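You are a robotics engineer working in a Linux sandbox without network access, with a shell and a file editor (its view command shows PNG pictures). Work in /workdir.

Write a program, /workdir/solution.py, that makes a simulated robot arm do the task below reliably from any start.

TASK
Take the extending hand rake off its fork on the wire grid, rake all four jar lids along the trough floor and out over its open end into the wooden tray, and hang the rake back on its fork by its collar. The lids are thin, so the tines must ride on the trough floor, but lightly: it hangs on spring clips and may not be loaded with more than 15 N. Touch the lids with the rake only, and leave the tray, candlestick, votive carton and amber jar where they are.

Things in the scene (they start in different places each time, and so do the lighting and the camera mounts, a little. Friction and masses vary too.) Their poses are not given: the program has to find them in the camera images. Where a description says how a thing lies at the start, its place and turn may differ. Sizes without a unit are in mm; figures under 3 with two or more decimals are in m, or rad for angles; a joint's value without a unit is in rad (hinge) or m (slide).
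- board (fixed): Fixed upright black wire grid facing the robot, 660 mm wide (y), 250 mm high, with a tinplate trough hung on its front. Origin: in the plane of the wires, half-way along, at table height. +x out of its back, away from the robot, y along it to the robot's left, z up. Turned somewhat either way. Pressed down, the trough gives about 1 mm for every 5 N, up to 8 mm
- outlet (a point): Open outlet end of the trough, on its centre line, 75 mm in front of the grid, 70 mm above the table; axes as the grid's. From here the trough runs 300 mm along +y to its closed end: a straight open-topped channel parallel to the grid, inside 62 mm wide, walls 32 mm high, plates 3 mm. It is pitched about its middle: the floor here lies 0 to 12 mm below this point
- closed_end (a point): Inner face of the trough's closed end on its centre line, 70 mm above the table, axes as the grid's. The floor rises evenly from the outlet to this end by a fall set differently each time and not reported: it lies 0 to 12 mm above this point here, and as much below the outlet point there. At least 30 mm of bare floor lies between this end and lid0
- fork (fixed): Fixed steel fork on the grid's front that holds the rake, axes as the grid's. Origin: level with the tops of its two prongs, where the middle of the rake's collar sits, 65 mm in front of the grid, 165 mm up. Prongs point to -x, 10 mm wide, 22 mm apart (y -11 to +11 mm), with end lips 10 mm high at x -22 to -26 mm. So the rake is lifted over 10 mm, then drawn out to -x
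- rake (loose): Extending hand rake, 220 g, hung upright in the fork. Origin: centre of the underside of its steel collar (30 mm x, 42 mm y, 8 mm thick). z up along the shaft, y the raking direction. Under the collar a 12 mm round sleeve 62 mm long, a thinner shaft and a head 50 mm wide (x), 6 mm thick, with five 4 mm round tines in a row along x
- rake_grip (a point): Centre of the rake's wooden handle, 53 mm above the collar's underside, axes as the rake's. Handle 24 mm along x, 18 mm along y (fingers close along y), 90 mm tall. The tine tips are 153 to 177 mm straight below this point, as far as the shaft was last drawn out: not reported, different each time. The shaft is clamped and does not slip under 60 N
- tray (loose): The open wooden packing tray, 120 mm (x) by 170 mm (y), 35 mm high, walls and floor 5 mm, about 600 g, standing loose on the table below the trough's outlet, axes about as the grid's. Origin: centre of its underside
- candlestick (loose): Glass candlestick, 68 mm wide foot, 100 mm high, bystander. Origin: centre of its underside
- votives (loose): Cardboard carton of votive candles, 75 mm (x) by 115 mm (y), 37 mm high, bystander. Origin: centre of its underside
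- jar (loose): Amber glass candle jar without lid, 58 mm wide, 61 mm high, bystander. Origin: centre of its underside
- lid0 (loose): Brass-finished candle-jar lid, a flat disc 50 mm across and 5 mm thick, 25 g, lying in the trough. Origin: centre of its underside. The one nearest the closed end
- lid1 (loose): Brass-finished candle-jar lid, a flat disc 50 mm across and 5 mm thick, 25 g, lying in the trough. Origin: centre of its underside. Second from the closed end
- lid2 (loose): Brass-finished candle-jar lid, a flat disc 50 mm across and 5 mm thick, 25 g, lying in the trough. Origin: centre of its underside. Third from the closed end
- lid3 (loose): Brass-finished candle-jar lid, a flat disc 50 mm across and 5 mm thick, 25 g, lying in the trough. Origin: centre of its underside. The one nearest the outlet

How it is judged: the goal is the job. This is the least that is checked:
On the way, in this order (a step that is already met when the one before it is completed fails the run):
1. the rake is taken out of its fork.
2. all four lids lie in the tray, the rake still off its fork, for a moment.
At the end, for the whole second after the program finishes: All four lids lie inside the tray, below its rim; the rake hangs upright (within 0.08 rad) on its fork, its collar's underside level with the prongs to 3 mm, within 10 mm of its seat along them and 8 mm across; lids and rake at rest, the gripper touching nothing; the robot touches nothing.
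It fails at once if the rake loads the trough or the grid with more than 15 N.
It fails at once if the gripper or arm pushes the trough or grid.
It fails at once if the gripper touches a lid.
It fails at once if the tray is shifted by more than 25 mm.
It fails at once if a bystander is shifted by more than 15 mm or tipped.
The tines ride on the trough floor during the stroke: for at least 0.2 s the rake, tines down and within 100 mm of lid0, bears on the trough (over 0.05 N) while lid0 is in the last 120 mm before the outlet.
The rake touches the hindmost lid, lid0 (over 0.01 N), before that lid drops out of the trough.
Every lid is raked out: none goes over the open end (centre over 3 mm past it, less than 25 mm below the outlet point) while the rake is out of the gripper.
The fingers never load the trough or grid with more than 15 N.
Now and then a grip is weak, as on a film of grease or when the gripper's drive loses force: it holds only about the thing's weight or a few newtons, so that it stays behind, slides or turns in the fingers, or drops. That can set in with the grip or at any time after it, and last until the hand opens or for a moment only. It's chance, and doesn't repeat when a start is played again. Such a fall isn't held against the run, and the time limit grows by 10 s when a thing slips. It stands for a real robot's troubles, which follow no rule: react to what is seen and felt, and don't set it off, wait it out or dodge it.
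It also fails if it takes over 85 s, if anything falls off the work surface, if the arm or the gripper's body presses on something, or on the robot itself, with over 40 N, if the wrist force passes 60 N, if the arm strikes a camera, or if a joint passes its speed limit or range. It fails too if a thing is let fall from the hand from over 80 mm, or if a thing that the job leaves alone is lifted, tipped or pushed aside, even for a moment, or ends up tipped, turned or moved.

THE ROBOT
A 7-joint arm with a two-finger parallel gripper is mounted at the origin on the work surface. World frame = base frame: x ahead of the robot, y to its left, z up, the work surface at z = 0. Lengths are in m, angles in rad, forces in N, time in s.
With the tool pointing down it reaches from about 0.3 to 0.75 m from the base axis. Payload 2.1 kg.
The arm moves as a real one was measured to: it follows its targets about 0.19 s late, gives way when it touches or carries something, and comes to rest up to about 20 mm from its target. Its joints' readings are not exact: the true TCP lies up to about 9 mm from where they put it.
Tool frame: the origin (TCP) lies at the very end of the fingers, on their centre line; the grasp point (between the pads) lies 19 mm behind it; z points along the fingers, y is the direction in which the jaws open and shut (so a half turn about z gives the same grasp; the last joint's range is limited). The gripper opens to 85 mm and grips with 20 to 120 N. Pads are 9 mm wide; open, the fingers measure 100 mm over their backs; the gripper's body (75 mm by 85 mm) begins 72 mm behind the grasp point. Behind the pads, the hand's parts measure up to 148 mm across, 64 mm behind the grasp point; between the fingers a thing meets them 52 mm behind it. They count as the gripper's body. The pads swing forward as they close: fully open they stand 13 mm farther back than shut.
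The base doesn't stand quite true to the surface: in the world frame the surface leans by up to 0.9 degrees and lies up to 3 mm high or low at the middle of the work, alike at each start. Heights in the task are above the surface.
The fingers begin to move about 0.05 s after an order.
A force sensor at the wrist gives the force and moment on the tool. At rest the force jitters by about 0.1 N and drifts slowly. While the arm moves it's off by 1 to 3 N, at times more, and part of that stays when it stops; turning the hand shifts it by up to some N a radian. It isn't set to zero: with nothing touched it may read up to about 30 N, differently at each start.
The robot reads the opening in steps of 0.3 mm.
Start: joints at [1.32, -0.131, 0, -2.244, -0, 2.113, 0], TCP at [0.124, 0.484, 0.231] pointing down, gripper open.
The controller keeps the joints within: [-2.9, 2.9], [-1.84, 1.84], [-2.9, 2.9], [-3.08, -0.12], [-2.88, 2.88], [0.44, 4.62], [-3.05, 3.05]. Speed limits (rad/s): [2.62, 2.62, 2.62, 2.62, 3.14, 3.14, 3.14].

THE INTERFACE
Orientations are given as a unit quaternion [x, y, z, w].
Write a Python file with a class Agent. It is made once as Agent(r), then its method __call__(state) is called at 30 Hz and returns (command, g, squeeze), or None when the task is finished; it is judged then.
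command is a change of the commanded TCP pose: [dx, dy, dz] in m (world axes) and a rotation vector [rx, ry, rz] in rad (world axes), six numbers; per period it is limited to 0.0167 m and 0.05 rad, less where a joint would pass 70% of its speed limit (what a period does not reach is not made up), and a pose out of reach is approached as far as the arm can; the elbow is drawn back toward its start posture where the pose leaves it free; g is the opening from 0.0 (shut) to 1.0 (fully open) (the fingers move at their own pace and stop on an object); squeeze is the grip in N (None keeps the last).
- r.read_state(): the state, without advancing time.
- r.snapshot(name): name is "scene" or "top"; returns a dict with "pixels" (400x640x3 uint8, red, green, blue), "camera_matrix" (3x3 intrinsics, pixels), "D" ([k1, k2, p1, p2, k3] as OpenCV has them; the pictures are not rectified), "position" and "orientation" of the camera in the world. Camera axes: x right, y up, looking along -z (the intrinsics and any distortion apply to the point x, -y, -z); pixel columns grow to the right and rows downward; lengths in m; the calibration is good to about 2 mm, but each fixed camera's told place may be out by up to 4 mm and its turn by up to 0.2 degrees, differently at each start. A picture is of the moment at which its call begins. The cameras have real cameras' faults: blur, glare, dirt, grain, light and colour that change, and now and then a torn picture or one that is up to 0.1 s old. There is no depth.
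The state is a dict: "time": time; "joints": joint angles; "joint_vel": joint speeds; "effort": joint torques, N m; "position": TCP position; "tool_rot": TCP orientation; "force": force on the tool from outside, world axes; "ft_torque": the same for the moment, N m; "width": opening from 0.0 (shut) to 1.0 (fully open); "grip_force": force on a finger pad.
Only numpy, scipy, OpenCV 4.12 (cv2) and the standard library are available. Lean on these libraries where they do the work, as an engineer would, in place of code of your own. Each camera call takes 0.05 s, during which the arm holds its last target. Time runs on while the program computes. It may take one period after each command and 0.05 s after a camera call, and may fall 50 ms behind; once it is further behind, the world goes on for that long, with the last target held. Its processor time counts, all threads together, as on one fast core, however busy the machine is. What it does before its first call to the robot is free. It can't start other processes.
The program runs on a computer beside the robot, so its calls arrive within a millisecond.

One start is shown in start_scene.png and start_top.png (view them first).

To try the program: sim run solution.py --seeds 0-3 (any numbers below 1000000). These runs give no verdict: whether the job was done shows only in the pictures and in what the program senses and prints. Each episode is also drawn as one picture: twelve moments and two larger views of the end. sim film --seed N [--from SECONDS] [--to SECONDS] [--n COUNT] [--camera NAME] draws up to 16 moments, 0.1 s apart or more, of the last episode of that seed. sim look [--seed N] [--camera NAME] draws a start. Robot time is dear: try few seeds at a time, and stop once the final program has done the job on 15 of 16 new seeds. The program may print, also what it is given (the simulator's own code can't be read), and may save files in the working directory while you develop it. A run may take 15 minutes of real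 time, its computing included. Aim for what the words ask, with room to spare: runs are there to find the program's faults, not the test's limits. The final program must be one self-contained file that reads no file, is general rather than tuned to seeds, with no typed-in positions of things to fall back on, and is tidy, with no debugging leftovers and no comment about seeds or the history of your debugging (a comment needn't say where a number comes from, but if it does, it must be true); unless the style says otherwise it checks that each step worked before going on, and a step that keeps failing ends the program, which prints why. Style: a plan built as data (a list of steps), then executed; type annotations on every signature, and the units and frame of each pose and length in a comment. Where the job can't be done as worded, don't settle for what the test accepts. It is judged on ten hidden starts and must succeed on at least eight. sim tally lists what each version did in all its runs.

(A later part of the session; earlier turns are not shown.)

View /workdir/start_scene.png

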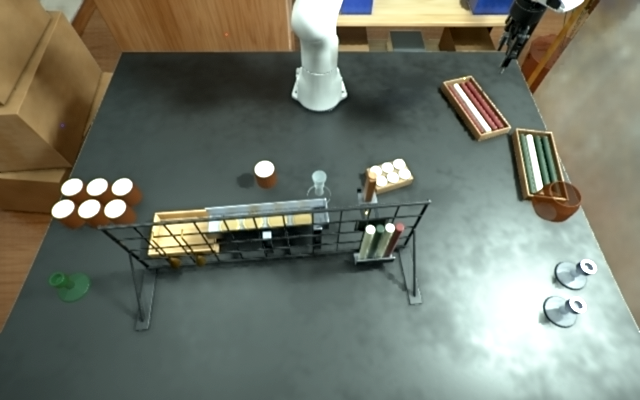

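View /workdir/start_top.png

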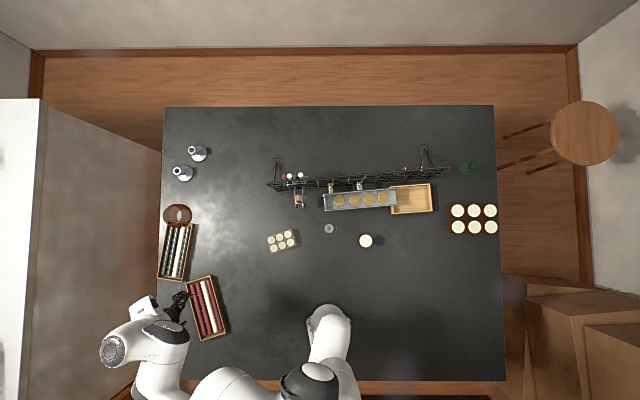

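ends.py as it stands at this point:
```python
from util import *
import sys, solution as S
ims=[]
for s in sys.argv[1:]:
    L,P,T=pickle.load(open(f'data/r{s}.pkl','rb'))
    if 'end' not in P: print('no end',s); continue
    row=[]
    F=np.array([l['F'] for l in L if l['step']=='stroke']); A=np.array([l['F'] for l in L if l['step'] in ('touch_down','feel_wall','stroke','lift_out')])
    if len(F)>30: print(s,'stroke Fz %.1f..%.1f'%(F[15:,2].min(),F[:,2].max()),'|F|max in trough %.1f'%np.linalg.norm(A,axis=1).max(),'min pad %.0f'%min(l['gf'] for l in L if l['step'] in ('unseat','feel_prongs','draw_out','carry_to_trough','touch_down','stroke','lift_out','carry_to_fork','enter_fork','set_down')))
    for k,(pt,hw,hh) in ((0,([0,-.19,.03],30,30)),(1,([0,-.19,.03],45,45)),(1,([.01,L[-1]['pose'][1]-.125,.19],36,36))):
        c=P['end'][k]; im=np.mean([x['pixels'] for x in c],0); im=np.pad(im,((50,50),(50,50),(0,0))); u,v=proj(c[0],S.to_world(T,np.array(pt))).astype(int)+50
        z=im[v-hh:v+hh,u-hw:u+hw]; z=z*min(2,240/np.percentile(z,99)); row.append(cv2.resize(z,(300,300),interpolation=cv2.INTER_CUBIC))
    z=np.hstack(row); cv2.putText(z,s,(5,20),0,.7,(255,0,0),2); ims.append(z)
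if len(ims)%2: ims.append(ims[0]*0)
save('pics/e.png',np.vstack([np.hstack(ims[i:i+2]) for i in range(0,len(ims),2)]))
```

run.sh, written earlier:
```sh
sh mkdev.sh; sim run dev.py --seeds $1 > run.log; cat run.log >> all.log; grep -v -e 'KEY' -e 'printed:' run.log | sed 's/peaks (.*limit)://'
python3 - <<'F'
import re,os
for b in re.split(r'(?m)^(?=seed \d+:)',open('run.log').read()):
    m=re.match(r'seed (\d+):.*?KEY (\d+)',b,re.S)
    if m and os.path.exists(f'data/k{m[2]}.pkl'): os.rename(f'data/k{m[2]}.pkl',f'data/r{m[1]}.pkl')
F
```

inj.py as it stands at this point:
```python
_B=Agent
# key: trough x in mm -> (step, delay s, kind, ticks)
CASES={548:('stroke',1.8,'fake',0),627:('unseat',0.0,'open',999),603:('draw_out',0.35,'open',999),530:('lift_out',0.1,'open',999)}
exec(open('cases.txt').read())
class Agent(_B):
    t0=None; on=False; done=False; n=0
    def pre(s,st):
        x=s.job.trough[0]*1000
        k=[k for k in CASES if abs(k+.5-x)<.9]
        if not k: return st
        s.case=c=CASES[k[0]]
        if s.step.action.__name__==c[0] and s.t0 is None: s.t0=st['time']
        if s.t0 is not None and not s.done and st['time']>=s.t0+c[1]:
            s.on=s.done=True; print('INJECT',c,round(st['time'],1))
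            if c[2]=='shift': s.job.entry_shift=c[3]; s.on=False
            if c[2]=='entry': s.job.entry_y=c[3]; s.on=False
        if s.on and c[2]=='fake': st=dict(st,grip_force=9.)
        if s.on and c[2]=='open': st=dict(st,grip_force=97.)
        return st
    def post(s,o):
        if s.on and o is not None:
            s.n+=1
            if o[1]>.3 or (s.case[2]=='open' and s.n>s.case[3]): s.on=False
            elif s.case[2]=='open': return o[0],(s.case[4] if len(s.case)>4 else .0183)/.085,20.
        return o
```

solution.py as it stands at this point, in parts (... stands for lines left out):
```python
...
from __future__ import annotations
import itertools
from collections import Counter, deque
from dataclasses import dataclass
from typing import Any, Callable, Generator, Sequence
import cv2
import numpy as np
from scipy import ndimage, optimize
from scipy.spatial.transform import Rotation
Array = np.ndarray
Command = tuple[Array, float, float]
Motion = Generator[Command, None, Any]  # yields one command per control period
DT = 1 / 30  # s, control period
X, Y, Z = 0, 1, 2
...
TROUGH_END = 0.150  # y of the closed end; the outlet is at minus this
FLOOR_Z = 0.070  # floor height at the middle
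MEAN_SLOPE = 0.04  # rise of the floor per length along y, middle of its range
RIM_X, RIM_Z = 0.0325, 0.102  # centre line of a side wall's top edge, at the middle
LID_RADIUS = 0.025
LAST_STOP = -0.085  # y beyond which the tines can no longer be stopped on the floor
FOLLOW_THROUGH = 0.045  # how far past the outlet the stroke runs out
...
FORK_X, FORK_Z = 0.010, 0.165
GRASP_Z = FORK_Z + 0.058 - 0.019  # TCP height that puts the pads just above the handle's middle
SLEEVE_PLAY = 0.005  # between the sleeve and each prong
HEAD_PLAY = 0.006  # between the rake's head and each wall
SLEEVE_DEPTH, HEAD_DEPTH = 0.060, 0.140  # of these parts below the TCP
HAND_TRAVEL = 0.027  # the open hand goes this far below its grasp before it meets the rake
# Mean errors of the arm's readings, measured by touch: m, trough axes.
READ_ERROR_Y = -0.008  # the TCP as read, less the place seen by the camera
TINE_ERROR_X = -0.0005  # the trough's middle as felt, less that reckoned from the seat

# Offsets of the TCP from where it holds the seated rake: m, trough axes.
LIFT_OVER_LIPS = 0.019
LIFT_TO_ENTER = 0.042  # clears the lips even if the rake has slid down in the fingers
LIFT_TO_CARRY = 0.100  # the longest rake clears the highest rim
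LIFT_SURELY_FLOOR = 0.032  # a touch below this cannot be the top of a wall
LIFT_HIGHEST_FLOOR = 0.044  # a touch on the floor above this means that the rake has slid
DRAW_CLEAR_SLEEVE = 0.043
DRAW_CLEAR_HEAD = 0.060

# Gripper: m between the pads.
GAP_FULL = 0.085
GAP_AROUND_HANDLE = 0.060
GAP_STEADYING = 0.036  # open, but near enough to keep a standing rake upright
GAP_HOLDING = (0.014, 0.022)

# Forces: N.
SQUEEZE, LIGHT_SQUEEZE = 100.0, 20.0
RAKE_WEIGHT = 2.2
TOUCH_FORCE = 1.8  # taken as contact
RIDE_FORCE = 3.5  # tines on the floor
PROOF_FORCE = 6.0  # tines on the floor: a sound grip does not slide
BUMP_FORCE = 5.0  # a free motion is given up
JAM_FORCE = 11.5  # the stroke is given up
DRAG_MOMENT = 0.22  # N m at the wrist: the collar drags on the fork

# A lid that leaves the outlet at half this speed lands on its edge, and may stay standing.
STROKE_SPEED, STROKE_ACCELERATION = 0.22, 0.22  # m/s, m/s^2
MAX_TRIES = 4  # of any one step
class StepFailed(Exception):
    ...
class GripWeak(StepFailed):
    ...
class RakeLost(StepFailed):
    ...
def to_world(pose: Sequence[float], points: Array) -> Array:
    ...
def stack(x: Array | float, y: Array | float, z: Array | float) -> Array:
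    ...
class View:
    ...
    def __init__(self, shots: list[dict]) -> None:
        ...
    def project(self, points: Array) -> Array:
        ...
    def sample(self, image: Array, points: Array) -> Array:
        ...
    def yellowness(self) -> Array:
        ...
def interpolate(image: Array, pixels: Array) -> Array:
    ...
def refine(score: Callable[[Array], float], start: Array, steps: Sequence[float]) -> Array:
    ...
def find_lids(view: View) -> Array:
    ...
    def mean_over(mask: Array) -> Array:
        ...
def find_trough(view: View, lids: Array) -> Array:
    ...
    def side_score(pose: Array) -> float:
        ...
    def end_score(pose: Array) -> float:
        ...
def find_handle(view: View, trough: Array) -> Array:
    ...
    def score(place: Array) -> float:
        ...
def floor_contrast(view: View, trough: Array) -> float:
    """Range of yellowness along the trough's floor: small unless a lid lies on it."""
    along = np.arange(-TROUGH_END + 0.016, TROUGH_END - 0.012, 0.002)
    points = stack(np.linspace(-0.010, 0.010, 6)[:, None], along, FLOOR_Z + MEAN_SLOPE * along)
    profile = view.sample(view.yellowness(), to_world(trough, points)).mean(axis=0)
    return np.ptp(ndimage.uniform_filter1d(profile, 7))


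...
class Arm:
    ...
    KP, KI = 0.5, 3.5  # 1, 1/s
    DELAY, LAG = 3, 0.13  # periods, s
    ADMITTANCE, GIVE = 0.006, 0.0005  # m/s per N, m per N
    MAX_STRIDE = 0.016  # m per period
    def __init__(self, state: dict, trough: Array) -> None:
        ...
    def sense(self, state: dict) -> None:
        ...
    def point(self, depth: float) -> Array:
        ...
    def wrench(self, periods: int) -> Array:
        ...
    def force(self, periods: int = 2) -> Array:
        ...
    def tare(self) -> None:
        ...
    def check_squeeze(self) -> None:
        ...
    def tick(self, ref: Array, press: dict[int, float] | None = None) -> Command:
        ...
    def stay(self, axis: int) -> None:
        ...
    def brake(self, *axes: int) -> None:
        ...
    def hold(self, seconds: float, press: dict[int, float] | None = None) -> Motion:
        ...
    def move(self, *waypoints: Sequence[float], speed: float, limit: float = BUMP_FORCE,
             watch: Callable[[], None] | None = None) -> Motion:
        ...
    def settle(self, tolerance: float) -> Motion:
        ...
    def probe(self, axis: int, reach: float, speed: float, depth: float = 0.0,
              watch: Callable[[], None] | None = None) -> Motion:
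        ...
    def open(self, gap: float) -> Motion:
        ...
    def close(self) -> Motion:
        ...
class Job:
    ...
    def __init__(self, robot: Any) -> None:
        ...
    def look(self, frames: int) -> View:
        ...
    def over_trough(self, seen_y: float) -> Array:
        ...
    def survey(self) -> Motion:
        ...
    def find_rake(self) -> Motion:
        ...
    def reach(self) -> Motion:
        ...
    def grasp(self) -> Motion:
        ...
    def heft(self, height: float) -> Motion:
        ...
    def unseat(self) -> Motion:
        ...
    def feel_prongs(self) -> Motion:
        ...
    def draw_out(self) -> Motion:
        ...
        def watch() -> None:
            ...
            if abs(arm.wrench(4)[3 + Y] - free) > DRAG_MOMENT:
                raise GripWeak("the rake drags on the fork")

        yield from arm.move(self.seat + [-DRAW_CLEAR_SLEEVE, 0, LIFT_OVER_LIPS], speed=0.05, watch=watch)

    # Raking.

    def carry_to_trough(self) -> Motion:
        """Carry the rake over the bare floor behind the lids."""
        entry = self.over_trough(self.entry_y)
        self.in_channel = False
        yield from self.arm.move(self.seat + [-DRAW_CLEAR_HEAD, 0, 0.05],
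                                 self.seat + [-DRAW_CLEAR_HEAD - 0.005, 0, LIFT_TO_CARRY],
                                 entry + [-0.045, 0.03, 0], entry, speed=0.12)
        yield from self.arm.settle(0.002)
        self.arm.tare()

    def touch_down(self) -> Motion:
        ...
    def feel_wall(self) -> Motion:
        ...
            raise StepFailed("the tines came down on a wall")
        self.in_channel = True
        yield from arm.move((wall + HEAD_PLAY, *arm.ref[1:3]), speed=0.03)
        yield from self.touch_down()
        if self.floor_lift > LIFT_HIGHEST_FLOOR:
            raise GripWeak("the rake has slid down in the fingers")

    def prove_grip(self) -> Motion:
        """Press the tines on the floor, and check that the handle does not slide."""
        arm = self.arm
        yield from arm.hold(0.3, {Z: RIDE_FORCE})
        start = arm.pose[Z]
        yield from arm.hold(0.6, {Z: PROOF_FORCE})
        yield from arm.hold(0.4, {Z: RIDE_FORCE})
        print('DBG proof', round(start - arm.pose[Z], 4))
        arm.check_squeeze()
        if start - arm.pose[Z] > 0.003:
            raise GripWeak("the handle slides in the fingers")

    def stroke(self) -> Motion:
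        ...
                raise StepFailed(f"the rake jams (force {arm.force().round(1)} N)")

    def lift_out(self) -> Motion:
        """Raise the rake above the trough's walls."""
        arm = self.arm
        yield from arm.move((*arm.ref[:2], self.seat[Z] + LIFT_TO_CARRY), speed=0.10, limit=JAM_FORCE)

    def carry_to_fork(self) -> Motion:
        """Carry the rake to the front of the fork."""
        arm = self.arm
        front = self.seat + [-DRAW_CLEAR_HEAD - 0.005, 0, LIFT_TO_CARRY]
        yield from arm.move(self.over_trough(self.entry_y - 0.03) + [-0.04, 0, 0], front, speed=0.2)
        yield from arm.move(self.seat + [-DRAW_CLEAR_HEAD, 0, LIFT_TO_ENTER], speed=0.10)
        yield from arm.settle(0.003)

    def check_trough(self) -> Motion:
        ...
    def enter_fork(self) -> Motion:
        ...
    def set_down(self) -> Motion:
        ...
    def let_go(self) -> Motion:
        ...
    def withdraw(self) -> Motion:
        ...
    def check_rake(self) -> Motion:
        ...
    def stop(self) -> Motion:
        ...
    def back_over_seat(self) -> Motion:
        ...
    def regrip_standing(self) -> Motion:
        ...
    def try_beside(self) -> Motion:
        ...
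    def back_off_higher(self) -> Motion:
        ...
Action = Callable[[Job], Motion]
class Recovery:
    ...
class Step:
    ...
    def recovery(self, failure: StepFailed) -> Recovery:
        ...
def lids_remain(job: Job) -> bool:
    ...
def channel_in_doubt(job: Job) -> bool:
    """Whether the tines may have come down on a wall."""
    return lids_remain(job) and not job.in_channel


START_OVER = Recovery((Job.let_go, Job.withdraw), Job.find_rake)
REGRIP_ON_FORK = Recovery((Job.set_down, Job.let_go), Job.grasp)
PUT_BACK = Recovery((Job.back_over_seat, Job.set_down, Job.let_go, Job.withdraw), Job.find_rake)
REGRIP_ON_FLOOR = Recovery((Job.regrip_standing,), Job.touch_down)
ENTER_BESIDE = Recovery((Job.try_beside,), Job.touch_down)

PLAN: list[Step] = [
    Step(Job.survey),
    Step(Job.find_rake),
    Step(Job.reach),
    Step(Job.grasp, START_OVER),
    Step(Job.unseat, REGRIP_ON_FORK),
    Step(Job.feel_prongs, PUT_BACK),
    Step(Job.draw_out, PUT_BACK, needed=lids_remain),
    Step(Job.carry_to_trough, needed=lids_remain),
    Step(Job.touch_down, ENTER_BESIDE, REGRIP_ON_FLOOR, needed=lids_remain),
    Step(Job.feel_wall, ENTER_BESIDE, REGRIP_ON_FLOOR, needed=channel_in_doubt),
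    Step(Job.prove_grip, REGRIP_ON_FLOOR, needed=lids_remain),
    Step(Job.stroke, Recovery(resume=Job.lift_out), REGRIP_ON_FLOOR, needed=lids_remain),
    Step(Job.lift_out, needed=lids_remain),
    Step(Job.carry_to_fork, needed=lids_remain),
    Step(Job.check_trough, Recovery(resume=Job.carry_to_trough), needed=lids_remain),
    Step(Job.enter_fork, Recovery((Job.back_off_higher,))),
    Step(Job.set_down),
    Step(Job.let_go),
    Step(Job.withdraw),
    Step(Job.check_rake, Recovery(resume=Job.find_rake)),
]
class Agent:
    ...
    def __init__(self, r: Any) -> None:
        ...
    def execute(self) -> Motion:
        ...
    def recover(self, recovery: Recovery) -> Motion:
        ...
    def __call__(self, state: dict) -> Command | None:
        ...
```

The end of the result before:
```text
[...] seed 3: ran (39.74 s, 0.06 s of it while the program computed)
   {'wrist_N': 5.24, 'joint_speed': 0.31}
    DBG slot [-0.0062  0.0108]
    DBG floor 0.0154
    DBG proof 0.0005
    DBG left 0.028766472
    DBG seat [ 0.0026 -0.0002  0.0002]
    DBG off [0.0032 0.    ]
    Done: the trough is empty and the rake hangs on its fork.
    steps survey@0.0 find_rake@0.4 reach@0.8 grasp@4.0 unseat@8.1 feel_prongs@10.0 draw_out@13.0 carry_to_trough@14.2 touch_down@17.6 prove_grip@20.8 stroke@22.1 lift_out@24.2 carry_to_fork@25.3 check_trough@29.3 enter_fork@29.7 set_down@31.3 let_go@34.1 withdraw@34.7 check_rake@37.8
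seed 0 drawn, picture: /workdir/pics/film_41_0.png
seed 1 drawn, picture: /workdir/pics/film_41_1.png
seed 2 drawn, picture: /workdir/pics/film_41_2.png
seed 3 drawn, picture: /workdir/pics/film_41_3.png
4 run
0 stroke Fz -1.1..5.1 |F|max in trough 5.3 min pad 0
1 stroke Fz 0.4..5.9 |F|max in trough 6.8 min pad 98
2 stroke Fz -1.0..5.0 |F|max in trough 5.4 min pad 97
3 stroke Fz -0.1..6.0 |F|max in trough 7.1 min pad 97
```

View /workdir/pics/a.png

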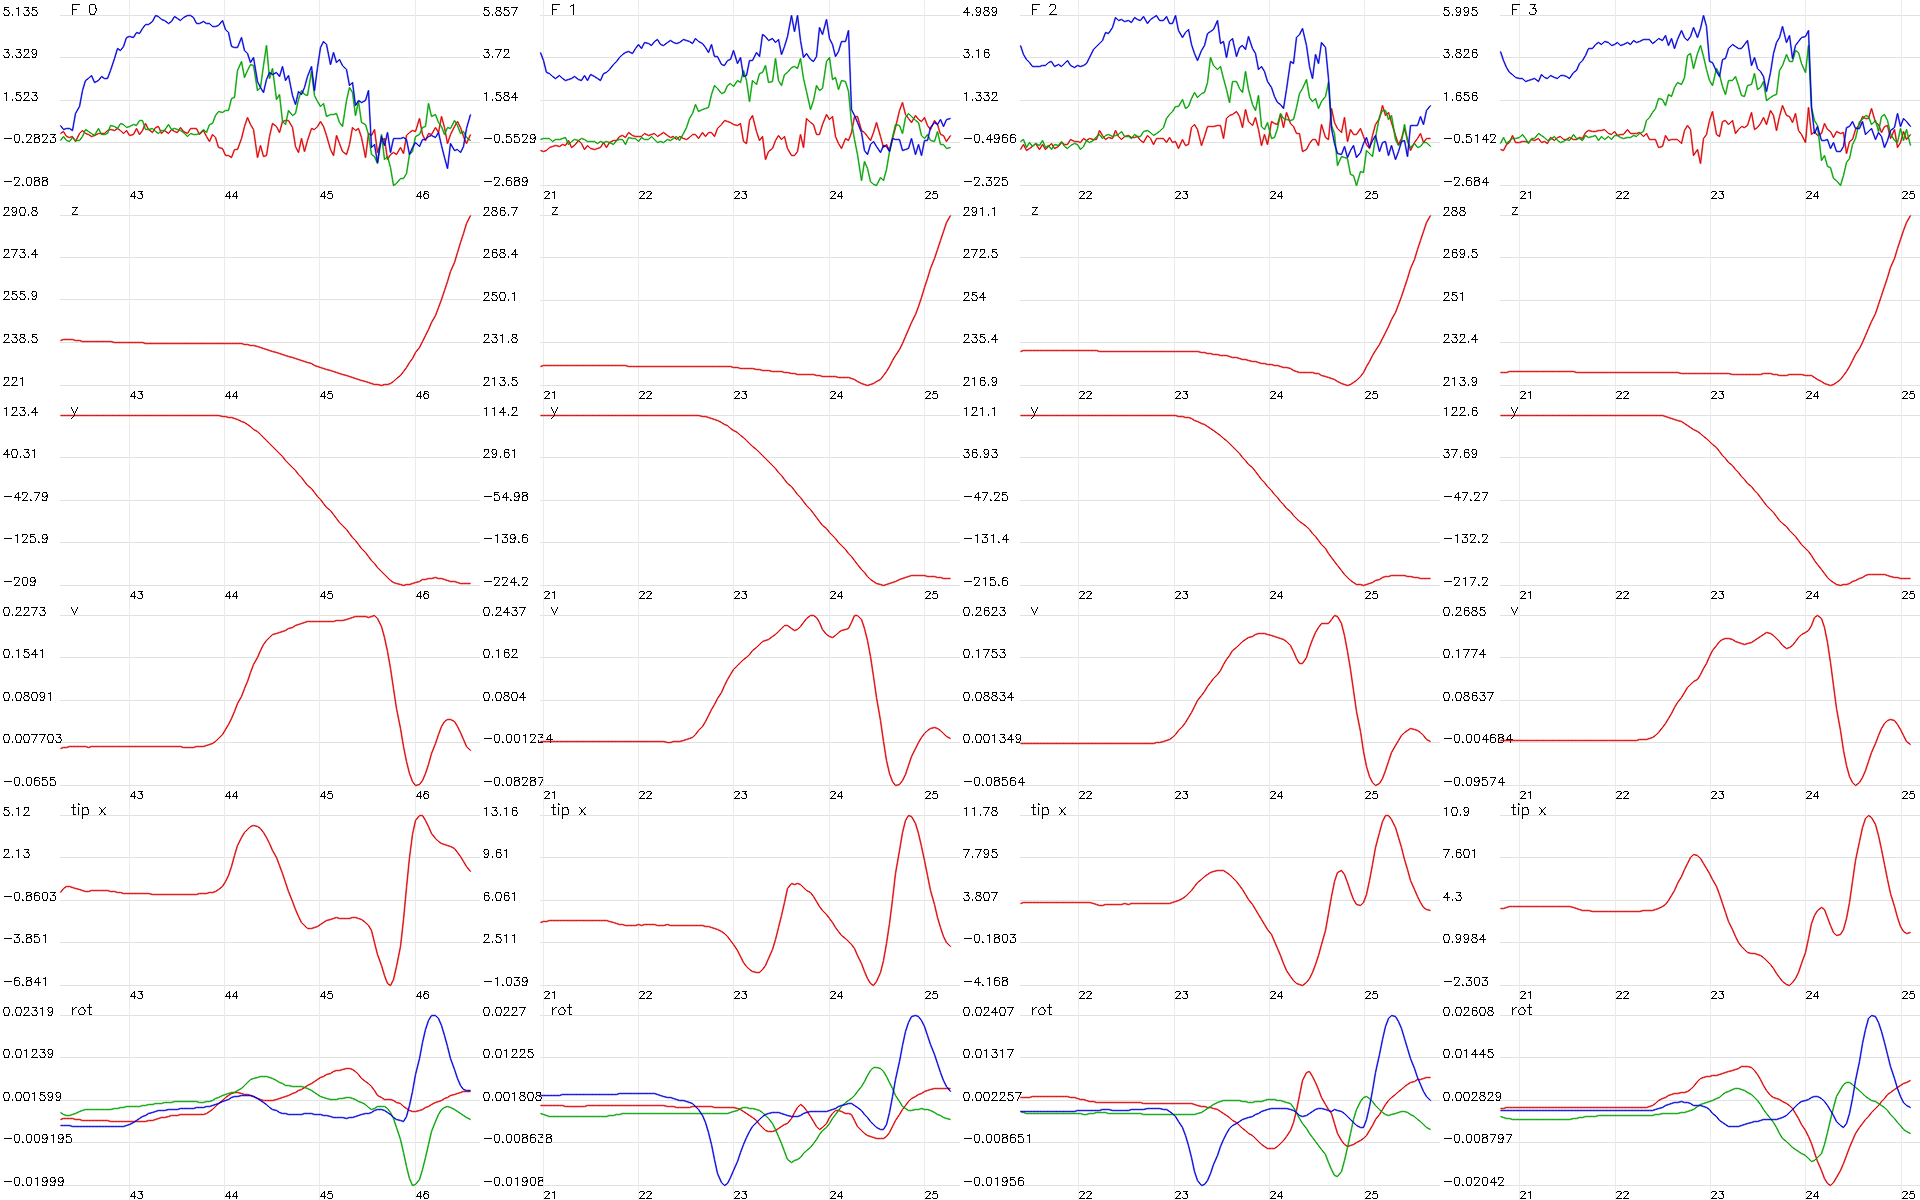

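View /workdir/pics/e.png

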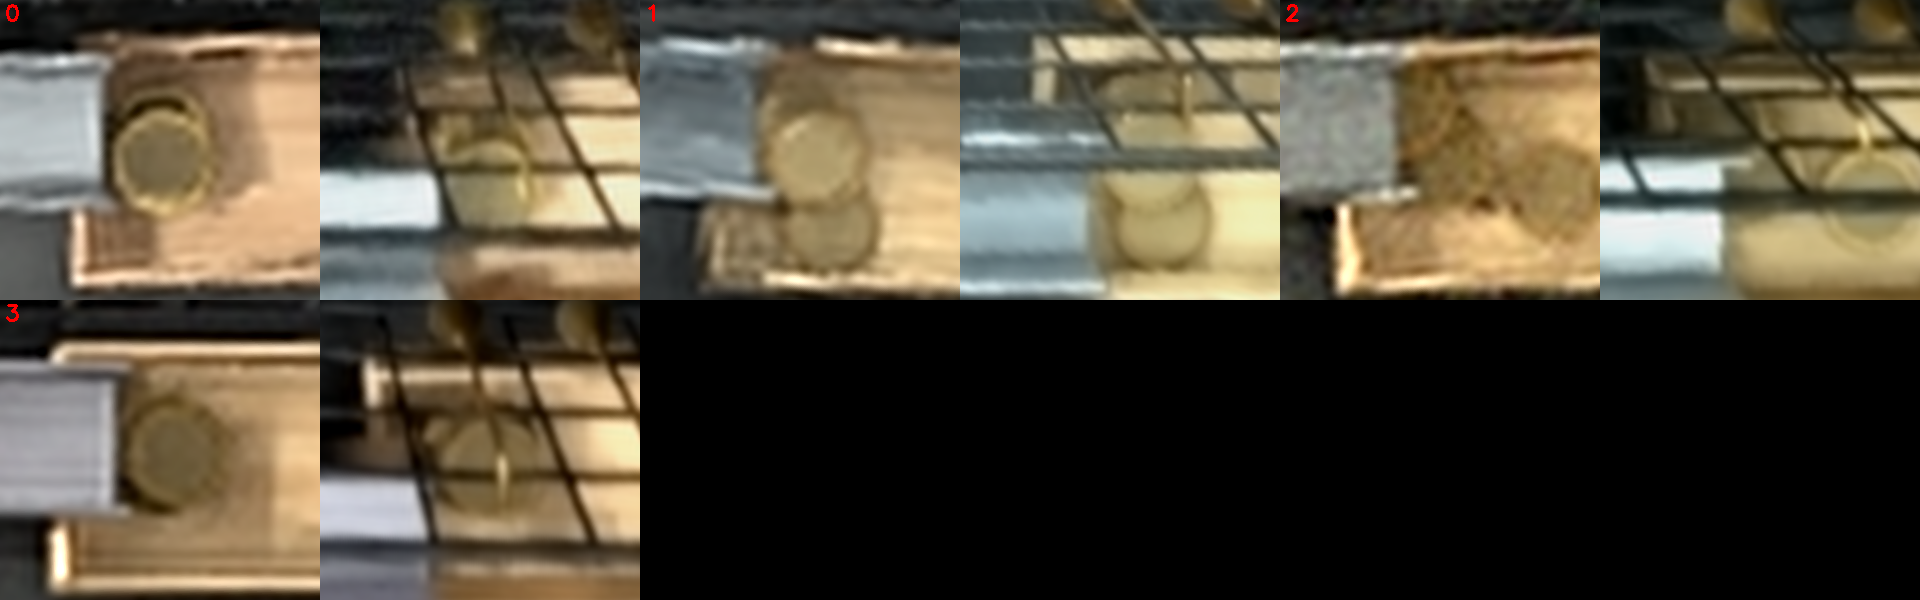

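```bash
cd /workdir; python3 - <<'E'
s=open('solution.py').read()
def rep(a,b):
    global s
    assert s.count(a)==1,(s.count(a),a); s=s.replace(a,b)
rep("RIDE_FORCE = 3.5","RIDE_FORCE = 4.2")
rep("LIFT_TO_CARRY = 0.100  # the longest rake clears the highest rim","LIFT_TO_CARRY = 0.112  # likewise for the trough's rim")
rep("""        yield from arm.hold(0.3, {Z: RIDE_FORCE})
        start = arm.pose[Z]
        yield from arm.hold(0.6, {Z: PROOF_FORCE})
""","""        start = arm.pose[Z]
        for _ in range(round(1.5 / DT)):
            yield arm.tick(arm.ref, {Z: PROOF_FORCE + 1.5})
            if arm.force()[Z] > PROOF_FORCE or start - arm.pose[Z] > 0.005:
                break
""")
rep("PROOF_FORCE = 6.0","PROOF_FORCE = 5.5")
rep("if start - arm.pose[Z] > 0.003:","if start - arm.pose[Z] > 0.004:")
rep('''    """Range of yellowness along the trough's floor: small unless a lid lies on it."""''','''    """How far the yellowest spot on the trough's floor stands out: little, unless it is a lid."""''')
rep("    return np.ptp(ndimage.uniform_filter1d(profile, 7))\n","    profile = ndimage.uniform_filter1d(profile, 7)\n    return np.max(profile - ndimage.minimum_filter1d(profile, 41))\n")
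open('solution.py','w').write(s)
s=open('inj.py').read()
s=s.replace("        if s.on and c[2]=='fake'","""        if s.on and c[2]=='recheck':
            if s.step.action.__name__=='carry_to_fork' and not hasattr(s,'lc'): s.lc=s.job.lid_contrast; s.job.lid_contrast=1e-4
            if s.step.action.__name__=='carry_to_trough': s.job.lid_contrast=s.lc; s.on=False
        if s.on and c[2]=='fake'""").replace("if o[1]>.3 or","if o[1]>.3 or")
open('inj.py','w').write(s)
E
cat > cases.txt <<'E'
CASES={548:('draw_out',0,'shift',0.010),627:('carry_to_fork',1.0,'open',3),603:('draw_out',0.35,'open',999),530:('carry_to_trough',1.5,'open',3),515:('stroke',1.25,'fake',0),502:('prove_grip',0,'open',999),550:('carry_to_fork',0,'recheck',0)}
E
INJ=1 bash run.sh 0-6; python3 ends.py 0 1 2 3 4 5 6
```

View /workdir/pics/e.png

```text
seed 0: ran (31.42 s, 0.12 s of it while the program computed)
   {'wrist_N': 3.74, 'joint_speed': 0.32}
    DBG slot [-0.0079  0.0109]
    INJECT ('draw_out', 0, 'shift', 0.01) 14.0
    DBG floor 0.0501
    DBG floor 0.05
    feel_wall failed: the rake has slid down in the fingers
    Giving up: no recovery after feel_wall, as the open hand does not meet the standing rake.
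    steps survey@0.0 find_rake@0.5 reach@0.9 grasp@5.0 unseat@9.0 feel_prongs@10.9 draw_out@13.9 carry_to_trough@15.1 touch_down@19.2 feel_wall@21.6
seed 1: ran (52.31 s, 0.11 s of it while the program computed)
   {'wrist_N': 5.73, 'joint_speed': 0.32}
    feel_prongs failed: the grip fell to 30 N
    DBG seat [ 0.0004 -0.0014  0.0065]
    DBG slot [-0.0145  0.0107]
    DBG floor 0.0177
    DBG proof 0.0006
    INJECT ('carry_to_fork', 1.0, 'open', 3) 40.7
    DBG left 0.018351946
    DBG seat [ 0.0013 -0.0012  0.0321]
    DBG off [-0.0003 -0.0009]
    Done: the trough is empty and the rake hangs on its fork.
    steps survey@0.0 find_rake@0.4 reach@0.9 grasp@5.1 unseat@9.1 feel_prongs@11.1 find_rake@17.1 reach@17.5 grasp@19.0 unseat@22.9 feel_prongs@24.8 draw_out@27.2 carry_to_trough@28.4 touch_down@31.8 prove_grip@35.3 stroke@36.4 lift_out@38.4 carry_to_fork@39.7 check_trough@43.7 enter_fork@44.1 set_down@45.7 let_go@47.0 withdraw@47.6 check_rake@50.3
seed 2: ran (49.84 s, 0.06 s of it while the program computed)
   {'wrist_N': 3.3, 'joint_speed': 0.3}
    unseat failed: the grip fell to 40 N
    DBG seat [0.0015 0.0012 0.0027]
    feel_prongs failed: the grip fell to 52 N
    DBG seat [0.0024 0.0004 0.0039]
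    DBG slot [-0.0073  0.0108]
    INJECT ('draw_out', 0.35, 'open', 999) 32.3
    touch_down failed: the tines do not meet the floor
    touch_down failed: the tines do not meet the floor
    touch_down failed: the tines do not meet the floor
    touch_down failed: the tines do not meet the floor
    Giving up: touch_down failed 4 times.
    steps survey@0.0 find_rake@0.4 reach@0.8 grasp@5.3 unseat@9.4 grasp@11.3 unseat@13.0 feel_prongs@15.0 find_rake@21.4 reach@21.7 grasp@23.3 unseat@27.2 feel_prongs@29.1 draw_out@31.9 carry_to_trough@33.1 touch_down@36.4
seed 3: ran (46.08 s, 0.06 s of it while the program computed)
   {'wrist_N': 7.29, 'joint_speed': 0.31}
    DBG slot [-0.0062  0.0108]
    INJECT ('carry_to_trough', 1.5, 'open', 3) 15.7
    DBG floor 0.0412
    touch_down failed: the grip fell to 0 N
    DBG palm -0.05402434122139782
    DBG floor 0.0146
    DBG proof 0.0006
    DBG left 0.021502297
    DBG seat [ 0.0023 -0.0004 -0.0007]
    DBG off [ 0.0047 -0.    ]
    Done: the trough is empty and the rake hangs on its fork.
    steps survey@0.0 find_rake@0.4 reach@0.8 grasp@4.0 unseat@8.1 feel_prongs@10.0 draw_out@13.0 carry_to_trough@14.2 touch_down@17.7 prove_grip@27.3 stroke@28.4 lift_out@30.4 carry_to_fork@31.7 check_trough@35.6 enter_fork@36.0 set_down@37.6 let_go@40.4 withdraw@41.0 check_rake@44.1
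seed 4: ran (55.7 s, 0.05 s of it while the program computed)
   {'wrist_N': 5.7, 'joint_speed': 0.31}
    DBG slot [-0.0093  0.0107]
    DBG floor 0.0201
    DBG proof 0.0005
    INJECT ('carry_to_fork', 0, 'recheck', 0) 25.6
    DBG left 54.28344
    check_trough failed: a lid is still in the trough
    DBG floor 0.0204
    DBG proof 0.0006
    DBG left 0.011630578
    DBG seat [ 0.0024 -0.0008  0.001 ]
    DBG off [ 0.0012 -0.0014]
    Done: the trough is empty and the rake hangs on its fork.
    steps survey@0.0 find_rake@0.4 reach@0.8 grasp@4.4 unseat@8.5 feel_prongs@10.4 draw_out@13.1 carry_to_trough@14.3 touch_down@17.7 prove_grip@21.1 stroke@22.2 lift_out@24.2 carry_to_fork@25.6 check_trough@29.5 carry_to_trough@30.3 touch_down@33.5 prove_grip@37.0 stroke@38.0 lift_out@40.1 carry_to_fork@41.4 check_trough@45.3 enter_fork@45.8 set_down@47.3 let_go@50.0 withdraw@50.6 check_rake@53.7
seed 5: ran (51.22 s)
   {'wrist_N': 6.44, 'joint_speed': 0.31}
    unseat failed: the grip fell to 76 N
    DBG seat [-0.0006  0.0042  0.0008]
    DBG slot [-0.0083  0.0108]
    DBG floor 0.0142
    DBG proof 0.0006
    INJECT ('stroke', 1.25, 'fake', 0) 27.8
    stroke failed: the grip fell to 9 N
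    DBG palm -0.028888488836311232
    DBG floor 0.0133
    DBG proof 0.0007
    DBG left 0.015208824
    DBG seat [ 0.0024  0.0001 -0.0007]
    DBG off [0.0024 0.0022]
    Done: the trough is empty and the rake hangs on its fork.
    steps survey@0.0 find_rake@0.4 reach@0.8 grasp@4.5 unseat@8.5 grasp@10.7 unseat@12.7 feel_prongs@14.6 draw_out@17.4 carry_to_trough@18.5 touch_down@21.8 prove_grip@25.4 stroke@26.5 touch_down@32.9 prove_grip@33.1 stroke@34.2 lift_out@35.6 carry_to_fork@36.8 check_trough@40.7 enter_fork@41.1 set_down@42.7 let_go@45.6 withdraw@46.2 check_rake@49.2
seed 6: ran (52.88 s, 0.12 s of it while the program computed)
   {'wrist_N': 5.75, 'joint_speed': 0.32}
    DBG slot [-0.0084  0.0107]
    DBG floor 0.0292
    INJECT ('prove_grip', 0, 'open', 999) 21.1
    DBG proof 0.0137
    prove_grip failed: the handle slides in the fingers
    DBG palm -0.012566481704555016
    DBG floor 0.0281
    DBG proof 0.0006
    stroke failed: the grip fell to 40 N
    DBG palm -0.02588236561124216
    DBG floor 0.027
    DBG proof 0.0008
    DBG left 0.041235738
    DBG seat [ 0.0022 -0.0004 -0.0003]
    DBG off [ 0.0037 -0.0029]
    Done: the trough is empty and the rake hangs on its fork.
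    steps survey@0.0 find_rake@0.5 reach@0.9 grasp@4.1 unseat@8.3 feel_prongs@10.2 draw_out@13.0 carry_to_trough@14.1 touch_down@17.9 prove_grip@21.1 touch_down@26.7 prove_grip@26.9 stroke@28.0 touch_down@33.8 prove_grip@34.0 stroke@35.2 lift_out@37.1 carry_to_fork@38.4 check_trough@42.4 enter_fork@42.9 set_down@44.4 let_go@47.2 withdraw@47.8 check_rake@50.9
seed 0 drawn, picture: /workdir/pics/film_48_0.png
seed 1 drawn, picture: /workdir/pics/film_48_1.png
seed 2 drawn, picture: /workdir/pics/film_48_2.png
seed 3 drawn, picture: /workdir/pics/film_48_3.png
seed 4 drawn, picture: /workdir/pics/film_48_4.png
seed 5 drawn, picture: /workdir/pics/film_48_5.png
seed 6 drawn, picture: /workdir/pics/film_48_6.png
7 run
1 stroke Fz 0.7..7.6 |F|max in trough 8.1 min pad 0
3 stroke Fz 0.3..6.9 |F|max in trough 9.1 min pad 0
4 stroke Fz -0.6..6.8 |F|max in trough 8.4 min pad 98
5 stroke Fz -0.5..7.2 |F|max in trough 9.2 min pad 0
6 stroke Fz -0.9..6.5 |F|max in trough 7.0 min pad 0
```

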